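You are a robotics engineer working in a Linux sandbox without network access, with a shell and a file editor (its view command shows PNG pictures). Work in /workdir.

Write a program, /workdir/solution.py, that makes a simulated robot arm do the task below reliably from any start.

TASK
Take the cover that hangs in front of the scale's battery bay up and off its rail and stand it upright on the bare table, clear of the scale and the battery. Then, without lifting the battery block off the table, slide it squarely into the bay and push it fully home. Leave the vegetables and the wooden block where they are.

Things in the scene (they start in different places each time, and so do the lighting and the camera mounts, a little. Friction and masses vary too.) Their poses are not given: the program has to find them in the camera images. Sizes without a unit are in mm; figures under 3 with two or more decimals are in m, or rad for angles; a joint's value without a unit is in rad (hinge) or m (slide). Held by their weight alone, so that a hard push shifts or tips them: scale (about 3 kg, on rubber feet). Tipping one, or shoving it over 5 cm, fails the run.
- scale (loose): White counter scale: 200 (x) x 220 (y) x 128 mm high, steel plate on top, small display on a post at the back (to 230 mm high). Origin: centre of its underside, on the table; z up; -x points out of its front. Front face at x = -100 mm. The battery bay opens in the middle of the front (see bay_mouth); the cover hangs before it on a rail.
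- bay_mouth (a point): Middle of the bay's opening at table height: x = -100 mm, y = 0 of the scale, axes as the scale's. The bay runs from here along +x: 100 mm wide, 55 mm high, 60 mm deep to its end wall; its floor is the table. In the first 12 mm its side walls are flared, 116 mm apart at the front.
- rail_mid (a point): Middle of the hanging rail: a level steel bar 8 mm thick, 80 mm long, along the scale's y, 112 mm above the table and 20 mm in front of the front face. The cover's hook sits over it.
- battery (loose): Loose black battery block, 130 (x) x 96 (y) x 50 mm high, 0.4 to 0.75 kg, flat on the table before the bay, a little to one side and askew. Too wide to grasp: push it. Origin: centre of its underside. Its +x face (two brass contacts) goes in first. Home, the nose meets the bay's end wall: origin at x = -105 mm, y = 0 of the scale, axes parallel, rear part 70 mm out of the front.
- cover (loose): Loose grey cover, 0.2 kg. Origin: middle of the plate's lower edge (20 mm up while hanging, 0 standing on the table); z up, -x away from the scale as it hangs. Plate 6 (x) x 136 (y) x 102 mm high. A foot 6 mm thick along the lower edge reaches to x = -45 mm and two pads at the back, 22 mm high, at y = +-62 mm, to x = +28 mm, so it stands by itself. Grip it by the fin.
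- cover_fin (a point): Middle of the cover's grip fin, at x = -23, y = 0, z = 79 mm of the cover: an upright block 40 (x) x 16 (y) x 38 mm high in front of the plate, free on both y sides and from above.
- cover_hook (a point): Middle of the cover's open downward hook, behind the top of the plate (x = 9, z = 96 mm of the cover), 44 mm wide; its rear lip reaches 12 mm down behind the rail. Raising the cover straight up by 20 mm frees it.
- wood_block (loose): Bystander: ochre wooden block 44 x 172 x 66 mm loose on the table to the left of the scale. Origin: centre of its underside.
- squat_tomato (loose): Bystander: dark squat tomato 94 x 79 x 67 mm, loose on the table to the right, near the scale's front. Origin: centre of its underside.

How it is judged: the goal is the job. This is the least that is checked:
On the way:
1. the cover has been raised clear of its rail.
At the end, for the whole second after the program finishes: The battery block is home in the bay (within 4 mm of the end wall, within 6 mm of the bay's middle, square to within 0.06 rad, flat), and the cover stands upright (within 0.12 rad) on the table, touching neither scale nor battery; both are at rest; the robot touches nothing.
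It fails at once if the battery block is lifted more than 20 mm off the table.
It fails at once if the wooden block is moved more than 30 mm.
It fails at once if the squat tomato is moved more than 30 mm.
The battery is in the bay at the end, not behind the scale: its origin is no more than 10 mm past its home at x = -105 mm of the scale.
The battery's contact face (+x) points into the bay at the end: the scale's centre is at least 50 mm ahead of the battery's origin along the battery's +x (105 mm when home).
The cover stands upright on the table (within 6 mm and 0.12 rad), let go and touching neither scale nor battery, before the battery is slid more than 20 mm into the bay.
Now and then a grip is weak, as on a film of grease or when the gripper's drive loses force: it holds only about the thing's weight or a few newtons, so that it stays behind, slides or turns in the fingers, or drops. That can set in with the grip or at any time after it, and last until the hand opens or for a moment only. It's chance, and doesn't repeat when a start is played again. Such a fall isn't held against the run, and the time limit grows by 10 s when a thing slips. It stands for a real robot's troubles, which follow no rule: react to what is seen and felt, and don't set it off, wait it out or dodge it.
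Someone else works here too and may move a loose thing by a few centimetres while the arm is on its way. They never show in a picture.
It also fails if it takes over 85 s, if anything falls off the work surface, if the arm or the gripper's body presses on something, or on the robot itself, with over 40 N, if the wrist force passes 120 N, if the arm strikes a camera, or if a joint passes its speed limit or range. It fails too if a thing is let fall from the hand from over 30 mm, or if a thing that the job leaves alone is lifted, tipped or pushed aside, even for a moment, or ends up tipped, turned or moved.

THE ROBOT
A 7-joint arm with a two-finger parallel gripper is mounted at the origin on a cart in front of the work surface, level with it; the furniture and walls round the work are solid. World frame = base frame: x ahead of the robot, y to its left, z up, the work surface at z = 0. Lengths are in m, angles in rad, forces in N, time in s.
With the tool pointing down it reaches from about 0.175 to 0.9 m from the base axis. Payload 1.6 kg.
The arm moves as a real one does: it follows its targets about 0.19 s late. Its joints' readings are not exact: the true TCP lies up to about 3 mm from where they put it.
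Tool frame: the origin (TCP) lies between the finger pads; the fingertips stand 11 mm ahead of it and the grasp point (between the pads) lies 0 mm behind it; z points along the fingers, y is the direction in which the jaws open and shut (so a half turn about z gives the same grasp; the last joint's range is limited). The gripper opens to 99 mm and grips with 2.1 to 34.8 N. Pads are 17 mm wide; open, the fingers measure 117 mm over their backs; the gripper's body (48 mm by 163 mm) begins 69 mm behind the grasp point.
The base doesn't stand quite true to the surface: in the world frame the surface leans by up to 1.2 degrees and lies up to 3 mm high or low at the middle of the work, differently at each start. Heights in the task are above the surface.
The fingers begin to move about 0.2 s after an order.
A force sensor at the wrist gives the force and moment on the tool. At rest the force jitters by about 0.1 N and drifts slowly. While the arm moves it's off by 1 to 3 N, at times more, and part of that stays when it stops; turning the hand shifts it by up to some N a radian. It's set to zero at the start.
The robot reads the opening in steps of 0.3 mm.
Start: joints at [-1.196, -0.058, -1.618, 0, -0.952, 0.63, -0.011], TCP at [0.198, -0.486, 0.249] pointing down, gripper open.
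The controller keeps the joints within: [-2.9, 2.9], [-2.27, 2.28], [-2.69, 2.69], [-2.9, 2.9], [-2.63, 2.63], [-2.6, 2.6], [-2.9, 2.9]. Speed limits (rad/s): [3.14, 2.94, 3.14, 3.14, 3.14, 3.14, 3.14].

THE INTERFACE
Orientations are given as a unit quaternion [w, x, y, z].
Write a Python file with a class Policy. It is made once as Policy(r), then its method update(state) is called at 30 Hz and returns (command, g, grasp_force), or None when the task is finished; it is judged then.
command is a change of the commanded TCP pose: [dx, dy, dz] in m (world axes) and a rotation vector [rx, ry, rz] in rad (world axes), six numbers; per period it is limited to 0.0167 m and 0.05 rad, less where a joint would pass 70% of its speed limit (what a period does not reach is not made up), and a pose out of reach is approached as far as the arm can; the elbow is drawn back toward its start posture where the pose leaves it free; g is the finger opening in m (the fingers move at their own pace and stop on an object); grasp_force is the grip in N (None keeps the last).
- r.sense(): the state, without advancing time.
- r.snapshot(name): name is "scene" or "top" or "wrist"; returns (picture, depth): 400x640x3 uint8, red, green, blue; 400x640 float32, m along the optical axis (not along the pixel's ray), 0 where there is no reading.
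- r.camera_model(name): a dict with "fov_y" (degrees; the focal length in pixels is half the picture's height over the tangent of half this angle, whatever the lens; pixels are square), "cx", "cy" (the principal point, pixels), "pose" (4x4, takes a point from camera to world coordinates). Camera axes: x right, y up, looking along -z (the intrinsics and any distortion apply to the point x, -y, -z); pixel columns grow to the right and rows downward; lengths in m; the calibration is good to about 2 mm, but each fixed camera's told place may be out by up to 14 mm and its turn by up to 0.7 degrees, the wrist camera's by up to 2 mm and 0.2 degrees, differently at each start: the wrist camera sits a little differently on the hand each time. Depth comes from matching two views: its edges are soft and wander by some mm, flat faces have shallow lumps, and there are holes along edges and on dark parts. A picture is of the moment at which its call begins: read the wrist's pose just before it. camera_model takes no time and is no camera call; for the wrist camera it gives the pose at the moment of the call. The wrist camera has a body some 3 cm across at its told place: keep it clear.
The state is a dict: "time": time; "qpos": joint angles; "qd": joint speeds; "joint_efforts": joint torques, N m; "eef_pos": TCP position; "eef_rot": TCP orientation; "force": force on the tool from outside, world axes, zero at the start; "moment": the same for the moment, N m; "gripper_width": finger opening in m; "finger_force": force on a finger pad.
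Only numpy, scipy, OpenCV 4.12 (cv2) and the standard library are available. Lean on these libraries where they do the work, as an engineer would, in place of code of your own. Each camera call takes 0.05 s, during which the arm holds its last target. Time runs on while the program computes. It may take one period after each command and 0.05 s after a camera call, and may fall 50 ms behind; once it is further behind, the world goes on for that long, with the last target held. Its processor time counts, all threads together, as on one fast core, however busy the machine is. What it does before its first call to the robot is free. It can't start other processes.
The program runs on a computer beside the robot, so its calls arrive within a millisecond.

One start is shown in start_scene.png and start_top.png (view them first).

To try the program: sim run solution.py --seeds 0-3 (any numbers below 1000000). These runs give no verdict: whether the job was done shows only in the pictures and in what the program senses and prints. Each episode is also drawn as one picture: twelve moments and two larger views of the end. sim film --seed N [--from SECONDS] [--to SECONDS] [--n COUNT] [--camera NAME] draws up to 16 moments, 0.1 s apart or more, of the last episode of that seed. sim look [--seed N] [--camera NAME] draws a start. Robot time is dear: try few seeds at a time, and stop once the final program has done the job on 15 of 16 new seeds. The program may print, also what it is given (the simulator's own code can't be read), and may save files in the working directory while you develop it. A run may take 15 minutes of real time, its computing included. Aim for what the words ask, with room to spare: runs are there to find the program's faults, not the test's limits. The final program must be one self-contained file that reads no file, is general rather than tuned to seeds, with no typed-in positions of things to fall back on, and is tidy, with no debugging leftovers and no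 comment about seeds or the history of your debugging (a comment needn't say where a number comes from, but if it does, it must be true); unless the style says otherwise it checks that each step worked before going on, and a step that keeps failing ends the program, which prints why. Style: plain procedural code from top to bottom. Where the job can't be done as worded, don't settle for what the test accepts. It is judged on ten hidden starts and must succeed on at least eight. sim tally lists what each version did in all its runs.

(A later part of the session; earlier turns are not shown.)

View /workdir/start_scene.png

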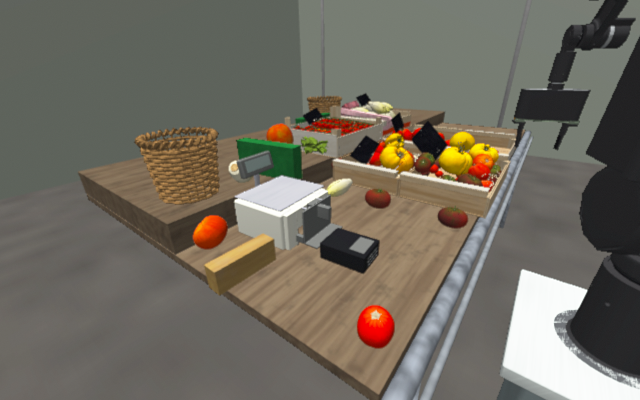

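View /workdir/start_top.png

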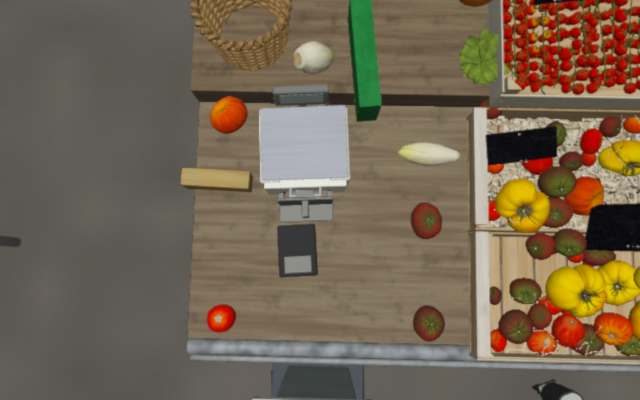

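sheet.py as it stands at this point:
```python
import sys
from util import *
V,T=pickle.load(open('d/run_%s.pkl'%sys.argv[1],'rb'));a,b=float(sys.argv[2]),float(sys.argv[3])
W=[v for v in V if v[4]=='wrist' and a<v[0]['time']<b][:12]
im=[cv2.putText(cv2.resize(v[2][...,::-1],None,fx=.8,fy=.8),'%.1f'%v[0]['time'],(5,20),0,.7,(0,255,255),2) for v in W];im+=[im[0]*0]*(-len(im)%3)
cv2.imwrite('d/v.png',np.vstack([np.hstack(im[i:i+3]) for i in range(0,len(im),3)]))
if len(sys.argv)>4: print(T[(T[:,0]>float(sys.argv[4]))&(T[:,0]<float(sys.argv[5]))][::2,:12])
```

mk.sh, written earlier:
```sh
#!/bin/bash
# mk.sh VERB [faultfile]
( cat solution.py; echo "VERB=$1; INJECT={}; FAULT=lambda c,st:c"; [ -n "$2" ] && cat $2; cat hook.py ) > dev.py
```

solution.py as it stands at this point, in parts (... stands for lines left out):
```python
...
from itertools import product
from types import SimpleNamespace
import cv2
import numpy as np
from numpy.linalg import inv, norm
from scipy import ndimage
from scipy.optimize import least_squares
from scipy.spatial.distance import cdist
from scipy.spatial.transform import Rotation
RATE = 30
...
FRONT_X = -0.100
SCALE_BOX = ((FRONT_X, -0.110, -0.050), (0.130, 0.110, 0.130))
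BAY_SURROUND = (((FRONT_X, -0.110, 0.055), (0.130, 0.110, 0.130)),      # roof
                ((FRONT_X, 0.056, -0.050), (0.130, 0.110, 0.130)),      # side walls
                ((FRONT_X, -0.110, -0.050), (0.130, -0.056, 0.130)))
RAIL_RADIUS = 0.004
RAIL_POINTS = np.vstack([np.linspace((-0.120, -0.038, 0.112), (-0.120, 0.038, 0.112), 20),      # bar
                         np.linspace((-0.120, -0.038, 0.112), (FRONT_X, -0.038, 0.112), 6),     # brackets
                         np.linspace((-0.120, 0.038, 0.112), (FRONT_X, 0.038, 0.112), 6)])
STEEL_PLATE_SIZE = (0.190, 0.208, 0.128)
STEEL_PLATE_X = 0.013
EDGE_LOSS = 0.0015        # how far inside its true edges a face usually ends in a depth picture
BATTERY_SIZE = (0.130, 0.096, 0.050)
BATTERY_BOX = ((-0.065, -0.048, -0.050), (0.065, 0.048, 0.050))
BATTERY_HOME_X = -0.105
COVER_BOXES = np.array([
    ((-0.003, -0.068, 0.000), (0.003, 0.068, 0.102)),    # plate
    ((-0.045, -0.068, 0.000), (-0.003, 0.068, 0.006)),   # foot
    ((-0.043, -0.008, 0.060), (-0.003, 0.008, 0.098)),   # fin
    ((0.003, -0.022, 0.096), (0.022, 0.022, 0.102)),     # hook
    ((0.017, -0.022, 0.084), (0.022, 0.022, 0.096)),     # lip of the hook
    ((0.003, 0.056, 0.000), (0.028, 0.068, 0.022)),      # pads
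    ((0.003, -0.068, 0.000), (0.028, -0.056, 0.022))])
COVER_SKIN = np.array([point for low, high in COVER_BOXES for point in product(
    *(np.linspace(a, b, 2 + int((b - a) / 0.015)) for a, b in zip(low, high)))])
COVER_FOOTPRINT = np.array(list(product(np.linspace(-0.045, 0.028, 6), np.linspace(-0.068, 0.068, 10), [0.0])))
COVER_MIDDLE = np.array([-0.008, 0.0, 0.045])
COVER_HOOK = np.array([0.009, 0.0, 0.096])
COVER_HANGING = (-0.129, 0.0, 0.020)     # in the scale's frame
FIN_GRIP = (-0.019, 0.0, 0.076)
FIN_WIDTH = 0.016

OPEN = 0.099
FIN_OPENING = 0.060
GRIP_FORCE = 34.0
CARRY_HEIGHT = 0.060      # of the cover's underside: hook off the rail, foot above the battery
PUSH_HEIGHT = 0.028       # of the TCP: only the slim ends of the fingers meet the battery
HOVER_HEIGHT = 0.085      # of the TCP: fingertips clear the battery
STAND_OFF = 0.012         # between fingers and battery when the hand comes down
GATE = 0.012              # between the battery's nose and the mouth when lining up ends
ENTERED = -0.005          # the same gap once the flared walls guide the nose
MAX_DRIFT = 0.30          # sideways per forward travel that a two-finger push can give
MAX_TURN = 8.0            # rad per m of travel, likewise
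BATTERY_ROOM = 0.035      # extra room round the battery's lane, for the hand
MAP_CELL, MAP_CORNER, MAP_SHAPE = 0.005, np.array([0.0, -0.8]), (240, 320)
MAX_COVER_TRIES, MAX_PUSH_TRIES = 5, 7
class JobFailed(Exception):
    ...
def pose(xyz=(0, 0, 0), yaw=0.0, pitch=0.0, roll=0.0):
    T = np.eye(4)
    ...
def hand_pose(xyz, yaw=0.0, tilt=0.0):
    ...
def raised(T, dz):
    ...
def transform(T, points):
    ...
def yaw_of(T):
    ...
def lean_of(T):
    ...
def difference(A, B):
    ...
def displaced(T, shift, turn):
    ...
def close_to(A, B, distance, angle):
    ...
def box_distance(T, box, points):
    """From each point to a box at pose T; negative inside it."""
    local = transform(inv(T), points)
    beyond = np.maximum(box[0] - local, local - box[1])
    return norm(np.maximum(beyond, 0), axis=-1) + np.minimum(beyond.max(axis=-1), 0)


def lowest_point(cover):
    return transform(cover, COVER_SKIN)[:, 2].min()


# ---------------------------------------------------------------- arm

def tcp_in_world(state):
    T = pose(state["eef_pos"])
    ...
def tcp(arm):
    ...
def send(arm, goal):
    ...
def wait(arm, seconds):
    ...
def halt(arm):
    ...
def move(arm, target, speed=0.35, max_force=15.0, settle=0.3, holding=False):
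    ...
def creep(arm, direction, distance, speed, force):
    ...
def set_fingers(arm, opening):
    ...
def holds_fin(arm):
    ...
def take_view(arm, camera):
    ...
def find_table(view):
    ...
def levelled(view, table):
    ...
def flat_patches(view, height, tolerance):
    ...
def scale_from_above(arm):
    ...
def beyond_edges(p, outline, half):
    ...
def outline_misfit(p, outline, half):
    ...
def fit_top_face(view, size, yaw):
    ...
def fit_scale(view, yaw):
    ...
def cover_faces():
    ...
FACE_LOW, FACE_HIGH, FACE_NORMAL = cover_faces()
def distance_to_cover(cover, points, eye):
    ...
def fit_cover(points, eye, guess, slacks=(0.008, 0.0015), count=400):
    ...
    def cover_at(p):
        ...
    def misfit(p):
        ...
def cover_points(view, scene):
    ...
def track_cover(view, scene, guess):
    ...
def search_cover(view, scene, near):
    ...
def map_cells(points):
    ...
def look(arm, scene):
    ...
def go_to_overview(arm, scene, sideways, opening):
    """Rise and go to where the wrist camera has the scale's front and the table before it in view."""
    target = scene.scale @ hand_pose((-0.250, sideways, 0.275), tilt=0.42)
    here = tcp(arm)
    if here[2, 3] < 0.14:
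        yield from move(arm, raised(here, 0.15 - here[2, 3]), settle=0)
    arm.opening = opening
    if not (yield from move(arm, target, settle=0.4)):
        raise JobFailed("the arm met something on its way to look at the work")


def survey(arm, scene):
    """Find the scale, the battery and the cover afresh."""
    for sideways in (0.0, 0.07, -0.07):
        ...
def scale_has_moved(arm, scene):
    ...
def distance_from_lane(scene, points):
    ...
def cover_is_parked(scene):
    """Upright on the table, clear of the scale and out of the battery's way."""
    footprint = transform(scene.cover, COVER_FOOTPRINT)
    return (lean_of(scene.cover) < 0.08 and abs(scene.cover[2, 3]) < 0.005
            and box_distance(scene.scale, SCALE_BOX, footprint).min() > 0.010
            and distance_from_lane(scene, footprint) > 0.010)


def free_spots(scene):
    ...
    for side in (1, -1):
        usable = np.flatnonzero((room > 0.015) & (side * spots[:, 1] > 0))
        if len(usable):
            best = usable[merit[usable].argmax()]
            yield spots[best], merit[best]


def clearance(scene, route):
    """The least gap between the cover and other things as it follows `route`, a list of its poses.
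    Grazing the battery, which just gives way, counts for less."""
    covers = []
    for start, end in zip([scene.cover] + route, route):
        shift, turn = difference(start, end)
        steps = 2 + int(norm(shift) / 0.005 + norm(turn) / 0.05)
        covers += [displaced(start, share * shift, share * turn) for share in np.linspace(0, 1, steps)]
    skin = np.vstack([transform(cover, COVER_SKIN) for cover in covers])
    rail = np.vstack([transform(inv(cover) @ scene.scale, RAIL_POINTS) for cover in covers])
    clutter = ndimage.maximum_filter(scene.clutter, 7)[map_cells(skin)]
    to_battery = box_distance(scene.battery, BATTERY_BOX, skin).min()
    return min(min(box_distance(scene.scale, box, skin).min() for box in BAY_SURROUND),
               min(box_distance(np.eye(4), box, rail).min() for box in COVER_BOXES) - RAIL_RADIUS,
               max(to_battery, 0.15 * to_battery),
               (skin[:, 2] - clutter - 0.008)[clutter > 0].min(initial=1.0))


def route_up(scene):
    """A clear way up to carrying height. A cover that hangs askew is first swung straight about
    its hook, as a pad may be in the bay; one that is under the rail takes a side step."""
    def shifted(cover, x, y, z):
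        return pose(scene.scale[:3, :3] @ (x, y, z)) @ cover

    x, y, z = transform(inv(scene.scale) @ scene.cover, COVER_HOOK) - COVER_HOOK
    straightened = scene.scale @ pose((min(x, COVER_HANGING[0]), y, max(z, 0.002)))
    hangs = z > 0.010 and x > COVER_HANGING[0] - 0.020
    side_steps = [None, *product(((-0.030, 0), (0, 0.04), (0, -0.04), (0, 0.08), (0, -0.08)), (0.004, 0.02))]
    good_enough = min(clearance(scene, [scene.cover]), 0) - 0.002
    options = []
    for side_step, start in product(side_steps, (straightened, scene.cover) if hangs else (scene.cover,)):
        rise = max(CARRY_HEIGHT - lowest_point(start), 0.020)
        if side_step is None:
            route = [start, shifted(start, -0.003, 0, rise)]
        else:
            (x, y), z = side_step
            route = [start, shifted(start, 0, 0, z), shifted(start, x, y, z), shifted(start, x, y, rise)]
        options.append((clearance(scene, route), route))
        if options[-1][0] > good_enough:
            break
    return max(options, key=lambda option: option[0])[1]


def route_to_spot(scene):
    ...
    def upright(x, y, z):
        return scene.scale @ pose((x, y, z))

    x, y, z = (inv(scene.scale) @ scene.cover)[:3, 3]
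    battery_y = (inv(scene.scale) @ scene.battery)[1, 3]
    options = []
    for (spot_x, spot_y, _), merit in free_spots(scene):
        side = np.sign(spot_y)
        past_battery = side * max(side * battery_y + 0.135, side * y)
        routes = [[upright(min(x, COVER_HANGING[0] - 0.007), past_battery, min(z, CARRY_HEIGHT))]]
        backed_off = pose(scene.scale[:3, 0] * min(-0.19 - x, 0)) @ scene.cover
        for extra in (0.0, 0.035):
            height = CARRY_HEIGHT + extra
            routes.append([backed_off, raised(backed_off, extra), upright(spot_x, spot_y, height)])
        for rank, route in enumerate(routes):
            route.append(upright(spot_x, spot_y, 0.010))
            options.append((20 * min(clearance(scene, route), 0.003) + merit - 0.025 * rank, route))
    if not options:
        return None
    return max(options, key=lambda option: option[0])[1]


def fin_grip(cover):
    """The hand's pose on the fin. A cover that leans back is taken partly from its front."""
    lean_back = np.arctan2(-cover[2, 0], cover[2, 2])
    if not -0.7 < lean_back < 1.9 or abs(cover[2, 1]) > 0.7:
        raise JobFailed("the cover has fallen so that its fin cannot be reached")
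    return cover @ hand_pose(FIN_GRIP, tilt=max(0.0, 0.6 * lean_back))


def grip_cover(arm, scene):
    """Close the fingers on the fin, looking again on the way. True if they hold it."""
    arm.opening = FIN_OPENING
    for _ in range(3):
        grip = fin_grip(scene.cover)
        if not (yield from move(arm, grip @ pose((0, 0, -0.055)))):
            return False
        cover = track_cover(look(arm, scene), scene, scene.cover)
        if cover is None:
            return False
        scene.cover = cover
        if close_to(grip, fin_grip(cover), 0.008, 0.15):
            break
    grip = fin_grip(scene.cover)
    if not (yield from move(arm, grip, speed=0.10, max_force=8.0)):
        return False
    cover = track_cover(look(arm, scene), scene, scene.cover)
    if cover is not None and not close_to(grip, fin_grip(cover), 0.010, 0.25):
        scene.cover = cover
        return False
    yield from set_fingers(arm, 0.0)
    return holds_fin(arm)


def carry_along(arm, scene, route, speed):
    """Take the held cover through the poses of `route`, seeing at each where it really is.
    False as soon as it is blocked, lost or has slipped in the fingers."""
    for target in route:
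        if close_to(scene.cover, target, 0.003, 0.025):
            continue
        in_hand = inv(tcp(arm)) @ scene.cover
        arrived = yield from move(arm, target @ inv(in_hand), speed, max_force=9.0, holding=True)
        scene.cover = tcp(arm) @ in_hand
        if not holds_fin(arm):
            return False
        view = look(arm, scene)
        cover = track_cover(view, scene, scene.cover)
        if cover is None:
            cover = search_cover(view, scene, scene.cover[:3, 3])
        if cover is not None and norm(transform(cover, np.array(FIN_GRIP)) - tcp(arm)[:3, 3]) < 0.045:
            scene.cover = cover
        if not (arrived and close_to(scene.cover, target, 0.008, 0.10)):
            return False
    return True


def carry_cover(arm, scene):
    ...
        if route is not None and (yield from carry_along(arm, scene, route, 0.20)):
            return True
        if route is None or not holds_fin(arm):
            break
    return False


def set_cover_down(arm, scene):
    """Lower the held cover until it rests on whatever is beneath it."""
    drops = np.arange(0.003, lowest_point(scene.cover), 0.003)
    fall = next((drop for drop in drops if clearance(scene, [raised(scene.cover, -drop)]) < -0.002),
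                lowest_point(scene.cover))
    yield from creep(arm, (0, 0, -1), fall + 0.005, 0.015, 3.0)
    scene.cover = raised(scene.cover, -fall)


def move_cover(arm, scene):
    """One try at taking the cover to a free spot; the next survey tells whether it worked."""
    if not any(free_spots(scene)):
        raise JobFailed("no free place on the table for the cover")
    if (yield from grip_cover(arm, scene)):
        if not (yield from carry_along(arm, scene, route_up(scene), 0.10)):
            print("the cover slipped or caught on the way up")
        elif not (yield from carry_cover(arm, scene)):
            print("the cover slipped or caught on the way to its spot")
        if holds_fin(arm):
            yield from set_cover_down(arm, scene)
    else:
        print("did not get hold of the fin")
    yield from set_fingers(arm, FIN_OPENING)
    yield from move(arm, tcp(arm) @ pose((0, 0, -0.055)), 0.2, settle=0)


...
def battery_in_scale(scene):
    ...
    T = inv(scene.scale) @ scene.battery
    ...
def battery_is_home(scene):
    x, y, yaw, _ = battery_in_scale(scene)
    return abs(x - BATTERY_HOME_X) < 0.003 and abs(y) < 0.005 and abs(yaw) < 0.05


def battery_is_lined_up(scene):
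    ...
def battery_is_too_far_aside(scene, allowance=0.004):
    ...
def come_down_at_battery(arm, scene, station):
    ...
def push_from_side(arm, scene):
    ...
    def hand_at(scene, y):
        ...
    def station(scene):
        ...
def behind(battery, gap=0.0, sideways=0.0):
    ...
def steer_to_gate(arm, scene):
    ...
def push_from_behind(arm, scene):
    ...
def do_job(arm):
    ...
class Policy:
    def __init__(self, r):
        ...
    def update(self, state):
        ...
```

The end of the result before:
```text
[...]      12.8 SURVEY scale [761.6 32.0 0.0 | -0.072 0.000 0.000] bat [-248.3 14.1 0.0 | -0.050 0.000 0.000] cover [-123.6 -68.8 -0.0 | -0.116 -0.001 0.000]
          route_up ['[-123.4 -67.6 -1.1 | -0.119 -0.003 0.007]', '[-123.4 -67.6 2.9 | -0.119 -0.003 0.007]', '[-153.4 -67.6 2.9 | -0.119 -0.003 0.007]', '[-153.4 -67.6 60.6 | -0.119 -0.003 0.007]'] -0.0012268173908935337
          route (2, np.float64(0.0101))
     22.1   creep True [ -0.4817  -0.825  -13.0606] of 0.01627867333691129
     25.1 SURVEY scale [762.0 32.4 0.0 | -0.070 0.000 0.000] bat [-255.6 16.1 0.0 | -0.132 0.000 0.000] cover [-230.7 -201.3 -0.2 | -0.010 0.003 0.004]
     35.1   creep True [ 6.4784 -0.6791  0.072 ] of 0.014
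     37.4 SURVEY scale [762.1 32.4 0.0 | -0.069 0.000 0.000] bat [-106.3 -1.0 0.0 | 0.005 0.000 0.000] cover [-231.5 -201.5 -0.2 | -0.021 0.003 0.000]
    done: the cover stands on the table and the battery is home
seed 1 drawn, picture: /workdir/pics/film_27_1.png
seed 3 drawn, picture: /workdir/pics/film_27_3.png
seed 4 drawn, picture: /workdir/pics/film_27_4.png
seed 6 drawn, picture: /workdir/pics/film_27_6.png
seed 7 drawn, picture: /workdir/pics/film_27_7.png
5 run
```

```bash
cd /workdir; rm d/run_*; python3 - <<'E'
s=open('solution.py').read()
def rep(a,b):
    global s
    assert s.count(a)==1,(s.count(a),a)
    s=s.replace(a,b)
def between(a,b,new):
    global s
    i=s.index(a);j=s.index(b,i);s=s[:i]+new+s[j:]
between("def set_cover_down","def move_cover",'''def set_cover_down(arm, scene):
    """Lower the held cover until it is felt to rest on something or has passed the table's height."""
    height = tcp(arm)[2, 3]
    yield from creep(arm, (0, 0, -1), lowest_point(scene.cover) + 0.005, 0.015, 4.0)
    scene.cover = raised(scene.cover, tcp(arm)[2, 3] - height)


''')
rep("""        routes = [[upright(min(x, COVER_HANGING[0] - 0.007), past_battery, min(z, CARRY_HEIGHT))]]
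""","""        routes = [[upright(min(x, COVER_HANGING[0] - back), past_battery, min(z, CARRY_HEIGHT))]
                  for back in (0.007, 0.025)]
""")
rep("- 0.025 * rank","- 0.020 * rank")
rep("abs(x - BATTERY_HOME_X) < 0.003 and","abs(x - BATTERY_HOME_X) < 0.004 and")
rep("if cover is not None and not close_to(grip, fin_grip(cover), 0.010, 0.25):","if cover is not None and not close_to(tcp(arm), fin_grip(cover), 0.010, 0.25):")
rep("""        raise JobFailed("the arm met something on its way to look at the work")
""","""        raise JobFailed("the arm met something on its way to look at the work")
    if not close_to(tcp(arm), target, 0.008, 0.04):     # motion cut by the controller's limits is not made up
        yield from wait(arm, 0.4)
        arm.goal = tcp_in_world(arm.state)
        yield from move(arm, target, settle=0.4)
""")
open('solution.py','w').write(s)
E
cat > f_drop2.py <<'E'
_F={'p0':None,'t':None}
_D={'0.4782':.075,'0.5186':.085,'0.5029':.065,'0.4845':.095}
_rs0=route_to_spot
def route_to_spot(scene):
    r=_rs0(scene)
    if _F['t'] is None:
        b=pose(scene.scale[:3,0]*-.058)@scene.cover
        return [b,raised(r[-1],.05),r[-1]]
    return r
def FAULT(c,st):
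    a=_A[0];k='%.4f'%a.robot.r.camera_model('top')['pose'][0,3]
    if _F['p0'] is None and st['finger_force']>20 and st['gripper_width']>.01: _F['p0']=st['eef_pos'].copy()
    if _F['p0'] is not None and _F['t'] is None and abs((a.goal[:3,3]-_F['p0'])[1])>_D[k]-.02: _F['t']=st['time'];print('FAULT',st['time'],k,_D[k])
    if _F['t'] is not None and st['time']<_F['t']+.4: return c[0],.024,c[2]
    return c
E
./mk.sh 0 f_drop2.py; sim run dev.py --seeds 3,4,6
```

```text
seed 3: ran (41.26 s, 0.71 s of it while the program computed)
  peaks (forces smoothed over 0.04 s; joint_speed as a share of its limit): {'wrist_N': 15.78, 'joint_speed': 0.48}
  printed:
    key 0.4782
      5.0 SURVEY scale [750.4 -3.4 0.0 | -0.089 0.000 0.000] bat [-244.5 14.7 0.0 | 0.061 0.000 0.000] cover [-129.0 3.9 20.5 | 0.003 -0.001 0.000]
          route (3, np.float64(0.005))
    FAULT 10.425 0.4782 0.075
     11.2   move stopped [559.8 86.1 137.8 | 3.055 0.006 -3.141] target [591.5 221.5 136.6 | 3.055 0.004 -3.140] [-0.2287 -0.0547  1.5121]
     11.2 < carry_along False w 0.007775000000000001
     11.2 < carry_cover False w 0.007775000000000001
    the cover slipped or caught on the way to its spot
     13.5   cover None guess [-178.8 72.6 61.2 | 0.001 -0.001 0.001]
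     13.5   search [-185.9 112.1 30.7 | -2.290 1.478 -3.137]
     13.5 SURVEY scale [750.5 -3.4 0.0 | -0.087 0.000 0.000] bat [-244.4 15.3 0.0 | 0.057 0.000 0.000] cover [-185.9 112.1 30.7 | -2.290 1.478 -3.137]
     17.2   move stopped [635.7 180.7 49.9 | -2.384 -0.665 3.137] target [632.3 178.6 42.4 | -2.380 -0.665 3.135] [0.1638 1.2581 4.0047]
     17.2 < grip_cover False w 0.06002300000000001
    did not get hold of the fin
     20.5 SURVEY scale [750.4 -3.6 0.0 | -0.088 0.000 0.000] bat [-244.3 15.3 0.0 | 0.060 0.000 0.000] cover [-185.4 111.4 30.5 | -2.297 1.481 3.139]
     23.6   move stopped [636.0 179.9 50.5 | -2.383 -0.664 3.137] target [632.8 178.0 42.6 | -2.378 -0.664 3.134] [0.5288 0.586  3.667 ]
     23.6 < grip_cover False w 0.06002300000000001
    did not get hold of the fin
     27.0 SURVEY scale [750.5 -3.8 0.0 | -0.088 0.000 0.000] bat [-244.3 15.6 0.0 | 0.061 0.000 0.000] cover [-184.9 111.3 30.4 | -2.308 1.483 3.124]
     30.1   move stopped [636.2 179.8 50.4 | -2.380 -0.663 3.138] target [633.1 177.8 42.6 | -2.375 -0.662 3.136] [ 0.2639 -0.1789  4.3818]
     30.1 < grip_cover False w 0.06002300000000001
    did not get hold of the fin
     33.4 SURVEY scale [750.3 -3.6 0.0 | -0.090 0.000 0.000] bat [-244.2 14.8 0.0 | 0.061 0.000 0.000] cover [-185.6 111.2 30.5 | -2.263 1.481 -3.109]
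     36.5   move stopped [635.6 180.0 50.6 | -2.382 -0.665 3.138] target [632.6 177.9 42.6 | -2.377 -0.664 3.135] [-0.1099 -0.0572  4.0312]
     36.5 < grip_cover False w 0.06002300000000001
    did not get hold of the fin
     39.9 SURVEY scale [750.4 -3.5 0.0 | -0.091 0.000 0.000] bat [-244.4 14.6 0.0 | 0.064 0.000 0.000] cover [-185.3 110.9 30.6 | -2.308 1.480 3.129]
    stopped: the cover is still not standing clear on the table
seed 4: ran (46.44 s, 0.36 s of it while the program computed)
  peaks (forces smoothed over 0.04 s; joint_speed as a share of its limit): {'wrist_N': 13.16, 'joint_speed': 0.53}
  printed:
    key 0.5186
      5.1 SURVEY scale [754.5 30.7 0.0 | 0.059 0.000 0.000] bat [-248.1 -3.9 0.0 | -0.136 0.000 0.000] cover [-128.3 -1.9 20.2 | 0.005 -0.003 -0.001]
          route (3, np.float64(0.0043))
    FAULT 10.7583 0.5186 0.085
     11.5   move stopped [512.6 99.2 138.9 | -3.084 0.010 -3.141] target [464.7 214.1 136.5 | -3.082 0.005 -3.138] [0.4536 1.4442 6.7812]
     11.5 < carry_along False w 0.004043000000000001
     11.5 < carry_cover False w 0.004043000000000001
    the cover slipped or caught on the way to its spot
     13.8   cover [-223.9 56.1 30.4 | 0.410 0.271 -0.373] guess [-218.5 83.3 62.6 | -0.002 -0.005 0.003]
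     13.8 SURVEY scale [754.6 30.0 0.0 | 0.059 0.000 0.000] bat [-247.2 -28.1 0.0 | -0.187 0.000 0.000] cover [-223.9 56.1 30.4 | 0.410 0.271 -0.373]
          route (2, np.float64(0.0167))
     21.8   creep True [  0.5697   0.8982 -10.5261] of 0.015859306144613713
     24.7 SURVEY scale [754.7 30.7 0.0 | 0.059 0.000 0.000] bat [-247.2 -28.6 0.0 | -0.188 0.000 0.000] cover [-252.6 197.2 0.0 | 0.009 -0.000 0.002]
     33.0 SURVEY scale [754.6 30.5 0.0 | 0.058 0.000 0.000] bat [-257.3 -1.8 0.0 | 0.005 0.000 0.000] cover [-253.3 196.9 -0.1 | 0.010 0.003 0.003]
     42.8   creep True [5.0124 0.2832 0.2112] of 0.014
     45.0 SURVEY scale [754.8 30.3 0.0 | 0.059 0.000 0.000] bat [-106.3 -0.9 0.0 | 0.004 0.000 0.000] cover [-251.3 197.4 -0.1 | 0.016 0.004 0.001]
    done: the cover stands on the table and the battery is home
seed 6: ran (39.21 s, 0.28 s of it while the program computed)
  peaks (forces smoothed over 0.04 s; joint_speed as a share of its limit): {'wrist_N': 14.85, 'joint_speed': 0.38}
  printed:
    key 0.5029
      5.1 SURVEY scale [774.6 27.0 0.0 | 0.013 0.000 0.000] bat [-247.7 6.4 0.0 | 0.112 0.000 0.000] cover [-128.2 3.7 20.4 | 0.003 -0.007 0.001]
          route (3, np.float64(0.0039))
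    FAULT 10.5917 0.5029 0.065
     11.3   move stopped [544.1 -37.0 140.5 | -3.122 0.012 -3.140] target [480.6 -176.4 136.5 | -3.126 0.003 -3.141] [-0.7056 -1.8473 13.5304]
     11.3   cover [-208.6 -48.9 46.3 | 0.032 0.050 0.130] guess [-213.6 -61.6 64.1 | 0.004 -0.009 -0.002]
     11.3 < carry_along False w 0.016172000000000002
     11.9   move stopped [544.1 -35.4 142.4 | -3.122 0.012 -3.140] target [541.1 -37.0 164.3 | -3.122 0.012 -3.140] [-0.6962 -0.3568 -8.1807]
     11.9   cover [-213.1 -49.4 46.9 | 0.021 0.100 0.113] guess [-208.6 -47.3 48.3 | 0.032 0.050 0.130]
     11.9 < carry_along False w 0.016172000000000002
     11.9 < carry_cover False w 0.016172000000000002
    the cover slipped or caught on the way to its spot
     12.6   creep True [ 1.1299 -0.6997 -0.2232] of 0.04148375580136874
     14.8   cover [-209.1 -82.4 28.0 | -0.415 0.236 0.342] guess [-211.7 -48.9 46.7 | 0.019 0.100 0.113]
     14.8 SURVEY scale [774.5 27.6 0.0 | 0.017 0.000 0.000] bat [-247.0 9.4 0.0 | 0.167 0.000 0.000] cover [-209.1 -82.4 28.0 | -0.415 0.236 0.342]
          route (2, np.float64(0.0187))
     22.9   creep True [  0.0262  -0.8915 -12.6377] of 0.016361472646748084
     25.9 SURVEY scale [774.8 27.4 0.0 | 0.017 0.000 0.000] bat [-247.5 9.8 0.0 | 0.160 0.000 0.000] cover [-278.8 -201.5 -0.1 | -0.004 0.002 -0.001]
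     35.6   creep True [ 6.4345 -0.0006  0.0684] of 0.014
     37.8 SURVEY scale [774.7 27.4 0.0 | 0.016 0.000 0.000] bat [-106.1 -1.6 0.0 | -0.009 0.000 0.000] cover [-277.9 -201.5 -0.1 | -0.000 -0.004 0.003]
    done: the cover stands on the table and the battery is home
seed 3 drawn, picture: /workdir/pics/film_30_3.png
seed 4 drawn, picture: /workdir/pics/film_30_4.png
seed 6 drawn, picture: /workdir/pics/film_30_6.png
3 run
```

```bash
cd /workdir; python3 sheet.py 0.4782 11 21; sim film --seed 3 --from 10.4 --to 18 --n 12 --camera scene
```

View /workdir/d/v.png

View /workdir/pics/film_30_3.png

```text
picture: /workdir/pics/part_0_3.png
```

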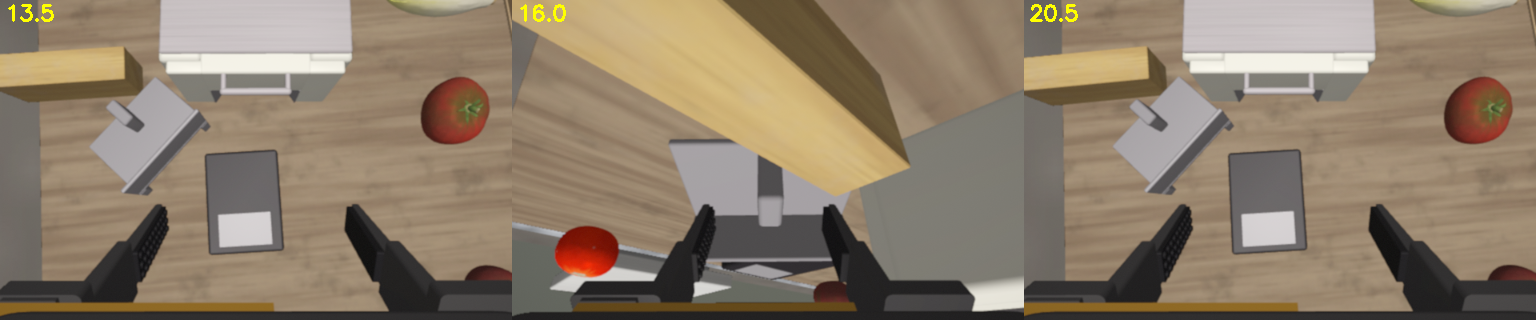

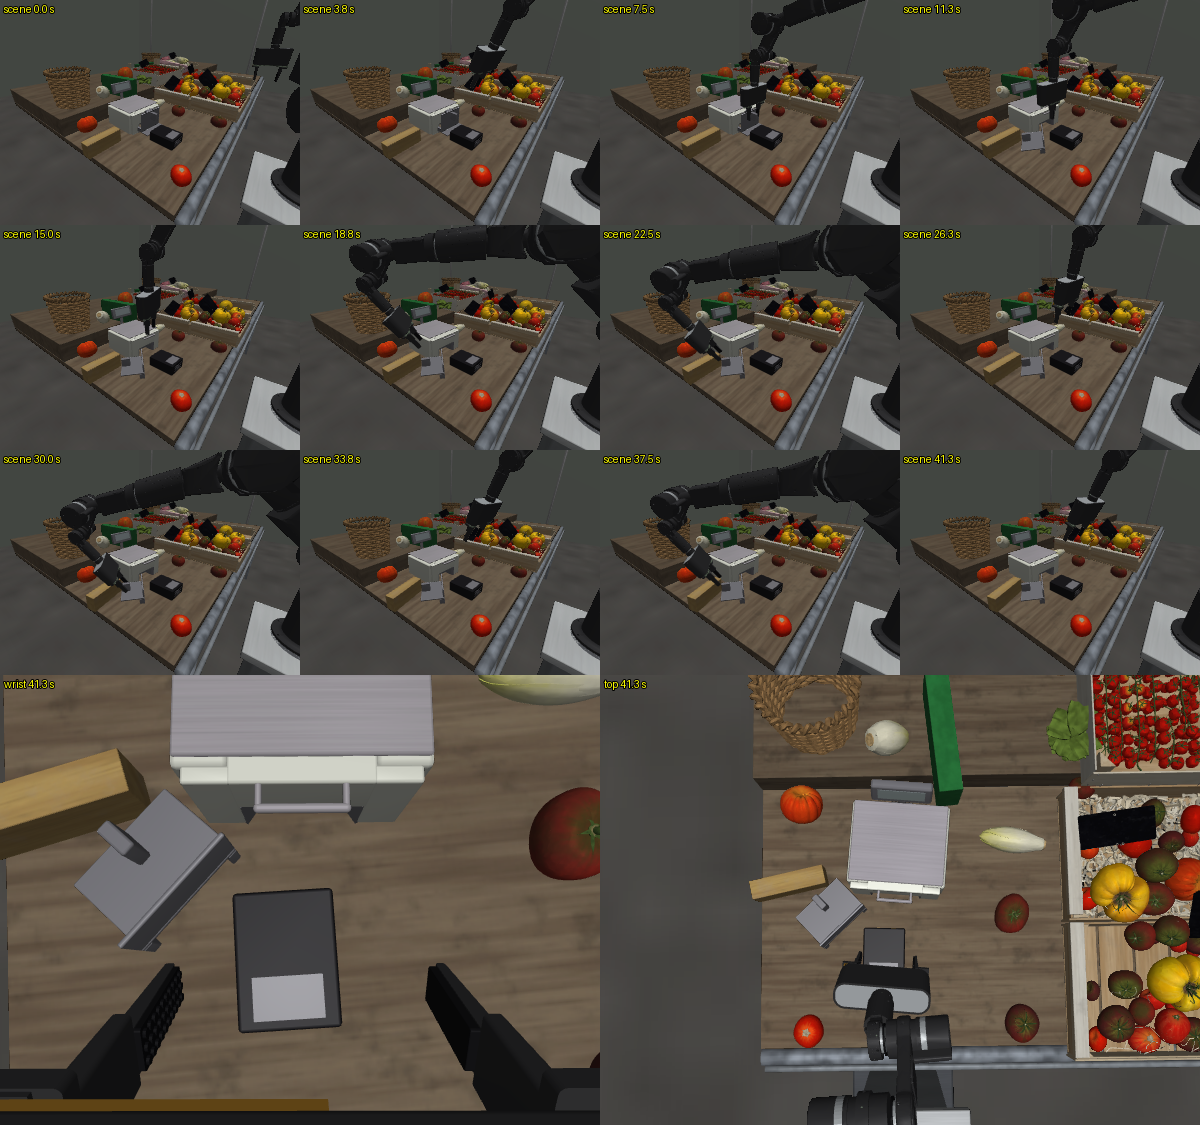

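```bash
cd /workdir; rm d/run_*; python3 - <<'E'
s=open('solution.py').read()
def rep(a,b):
    global s
    assert s.count(a)==1,(s.count(a),a)
    s=s.replace(a,b)
def between(a,b,new):
    global s
    i=s.index(a);j=s.index(b,i);s=s[:i]+new+s[j:]
between("COVER_SKIN = ","COVER_FOOTPRINT","")
rep("FIN_OPENING = 0.060\n","""FIN_OPENING = 0.046
HAND_BOXES = (((-0.009, -0.032, -0.030), (0.009, 0.032, 0.011)),       # fingers at FIN_OPENING, in the tool frame
              ((-0.014, -0.033, -0.058), (0.014, 0.033, -0.030)),
              ((-0.024, -0.082, -0.150), (0.024, 0.082, -0.060)),      # body
              ((-0.100, -0.017, -0.157), (-0.066, 0.017, -0.123)))     # camera
""")
rep("def lowest_point",'''def skin(boxes):
    """Points on the corners of the boxes and at most 15 mm apart between them."""
    return np.array([point for low, high in boxes for point in product(
        *(np.linspace(a, b, 2 + int((b - a) / 0.015)) for a, b in zip(low, high)))])


COVER_SKIN, HAND_SKIN = skin(COVER_BOXES), skin(HAND_BOXES)


def lowest_point''')
between("def clearance","def route_up",'''def gap_above_clutter(scene, points, margin):
    """How far the points stay above the vegetables and the like that lie within `margin` of them."""
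    clutter = ndimage.maximum_filter(scene.clutter, 1 + 2 * round(margin / MAP_CELL))[map_cells(points)]
    return (points[:, 2] - clutter)[clutter > 0].min(initial=1.0)


def clearance(scene, route):
    """The least gap between the cover and other things as it follows `route`, a list of its poses.
    Grazing the battery, which just gives way, counts for less."""
    covers = []
    for start, end in zip([scene.cover] + route, route):
        shift, turn = difference(start, end)
        steps = 2 + int(norm(shift) / 0.005 + norm(turn) / 0.05)
        covers += [displaced(start, share * shift, share * turn) for share in np.linspace(0, 1, steps)]
    points = np.vstack([transform(cover, COVER_SKIN) for cover in covers])
    rail = np.vstack([transform(inv(cover) @ scene.scale, RAIL_POINTS) for cover in covers])
    to_battery = box_distance(scene.battery, BATTERY_BOX, points).min()
    return min(min(box_distance(scene.scale, box, points).min() for box in BAY_SURROUND),
               min(box_distance(np.eye(4), box, rail).min() for box in COVER_BOXES) - RAIL_RADIUS,
               max(to_battery, 0.15 * to_battery),
               gap_above_clutter(scene, points, 0.015) - 0.008)


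''')
between("def fin_grip","def grip_cover",'''def fin_grip(scene):
    """The hand's pose on the fin. A cover that leans back is taken partly from its front,
    and more so where the hand would otherwise touch something."""
    lean_back = np.arctan2(-scene.cover[2, 0], scene.cover[2, 2])
    if -0.7 < lean_back < 1.9 and abs(scene.cover[2, 1]) < 0.7:
        for share in (0.6, 0.72, 0.85):
            grip = scene.cover @ hand_pose(FIN_GRIP, tilt=max(0.0, share * lean_back))
            hand = transform(grip, HAND_SKIN)
            if min(gap_above_clutter(scene, hand, 0.005), box_distance(scene.scale, SCALE_BOX, hand).min()) > 0:
                return grip
    raise JobFailed("the cover has fallen so that its fin cannot be reached")


''')
between("def grip_cover","def carry_along",'''def grip_cover(arm, scene):
    """Close the fingers on the fin, looking again on the way. True if they hold it."""
    arm.opening = FIN_OPENING
    for _ in range(3):
        grip = fin_grip(scene)
        if not (yield from move(arm, grip @ pose((0, 0, -0.055)))):
            return False
        cover = track_cover(look(arm, scene), scene, scene.cover)
        if cover is None:
            return False
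        scene.cover = cover
        if close_to(grip, fin_grip(scene), 0.008, 0.20):
            break
    if not (yield from move(arm, fin_grip(scene), speed=0.10, max_force=8.0)):
        return False
    cover = track_cover(look(arm, scene), scene, scene.cover)
    if cover is not None and norm(transform(cover, FIN_GRIP) - tcp(arm)[:3, 3]) > 0.010:
        scene.cover = cover
        return False
    yield from set_fingers(arm, 0.0)
    return holds_fin(arm)


''')
rep("FIN_GRIP = (-0.019, 0.0, 0.076)","FIN_GRIP = np.array([-0.019, 0.0, 0.076])")
rep("np.array(FIN_GRIP)","FIN_GRIP")
open('solution.py','w').write(s)
E
./mk.sh 1 f_drop2.py; sim run dev.py --seeds 3
```

```text
seed 3: ran (17.77 s, 0.78 s of it while the program computed)
  peaks (forces smoothed over 0.04 s; joint_speed as a share of its limit): {'wrist_N': 9.58, 'joint_speed': 0.4}
  printed:
    key 0.4782
      3.4   look 1 1 bat [-244.5 15.0 0.0 | 0.062 0.000 0.000] tcp [-254.5 -6.4 279.8 | -0.011 -0.400 -0.005]
      4.3 > survey
      5.0   look 1 1 bat [-244.5 14.7 0.0 | 0.061 0.000 0.000] tcp [-249.9 -0.8 275.3 | 0.001 -0.420 -0.000]
      5.0   cover [-129.0 3.9 20.5 | 0.003 -0.001 0.000] guess [-129.0 -0.0 20.0 | -0.000 0.000 0.000]
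      5.0 SURVEY scale [750.4 -3.4 0.0 | -0.089 0.000 0.000] bat [-244.5 14.7 0.0 | 0.061 0.000 0.000] cover [-129.0 3.9 20.5 | 0.003 -0.001 0.000]
      5.0 > grip_cover
      6.2   look 1 0 bat [-245.3 15.6 0.0 | 0.056 0.000 0.000] tcp [-150.2 4.4 150.5 | -0.002 -0.001 -0.000]
      6.2   cover [-129.4 4.2 20.3 | -0.001 -0.007 0.004] guess [-129.9 4.2 20.5 | -0.002 -0.001 0.000]
      7.4   look 0 0 bat [-245.3 15.6 0.0 | 0.056 0.000 0.000] tcp [-148.7 3.8 96.8 | -0.001 -0.008 0.004]
      7.4   cover [-129.6 3.7 20.5 | -0.000 -0.006 0.002] guess [-129.4 4.2 20.3 | -0.001 -0.007 0.004]
      7.9 > carry_along
      8.8   look 1 0 bat [-245.2 15.9 0.0 | 0.055 0.000 0.000] tcp [-151.9 3.7 135.9 | -0.001 -0.001 0.000]
      8.8   cover [-133.1 3.7 59.6 | -0.001 -0.001 0.002] guess [-133.1 3.8 59.6 | -0.001 -0.000 0.000]
      8.8 > carry_cover
          route (3, np.float64(0.005))
      8.8 > carry_along
      9.8   look 0 0 bat [-245.2 15.9 0.0 | 0.055 0.000 0.000] tcp [-208.5 3.7 136.8 | -0.001 -0.003 0.000]
      9.8   cover [-195.2 3.6 58.5 | -0.002 0.062 0.003] guess [-189.5 3.7 60.5 | -0.001 -0.003 0.002]
    FAULT 10.35 0.4782 0.075
     11.1   move stopped [560.8 89.0 137.7 | 3.056 0.028 -3.140] target [591.3 221.3 137.2 | 3.059 0.066 -3.138] [ 0.2575 -0.0575 -0.1738]
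     11.1   look 0 0 bat [-245.2 15.9 0.0 | 0.055 0.000 0.000] tcp [-197.5 76.0 137.7 | -0.002 -0.028 -0.002]
     11.1   cover [-185.0 67.9 50.2 | -0.004 -0.005 -0.093] guess [-182.3 75.7 59.9 | -0.003 0.038 0.002]
     11.1 < carry_along False w 0.016794
     11.1 > carry_along
     11.7   look 0 0 bat [-245.2 15.9 0.0 | 0.055 0.000 0.000] tcp [-200.2 76.0 158.0 | -0.002 -0.029 -0.001]
     11.7   cover [-185.9 76.3 68.5 | -0.004 -0.006 -0.001] guess [-187.5 68.0 70.5 | -0.004 -0.006 -0.092]
     11.7 < carry_along False w 0.015861
     11.7 < carry_cover False w 0.015861
    the cover slipped or caught on the way to its spot
     11.7 > set_cover_down
     13.5   creep True [  0.0455  -0.0178 -17.9018] of 0.07315627459828977
     14.6 > survey
     15.7   look 1 1 bat [-244.4 15.3 0.0 | 0.057 0.000 0.000] tcp [-249.0 -0.0 273.8 | 0.004 -0.416 -0.000]
     15.7   cover None guess [-185.4 76.0 50.6 | -0.001 -0.006 -0.001]
     15.7   search [-182.1 150.6 68.2 | -0.137 0.006 -1.576]
     15.7 SURVEY scale [750.4 -3.5 0.0 | -0.087 0.000 0.000] bat [-244.4 15.3 0.0 | 0.057 0.000 0.000] cover [-182.1 150.6 68.2 | -0.137 0.006 -1.576]
     15.7 > grip_cover
    stopped: the cover has fallen so that its fin cannot be reached
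seed 3 drawn, picture: /workdir/pics/film_31_3.png
1 run
```

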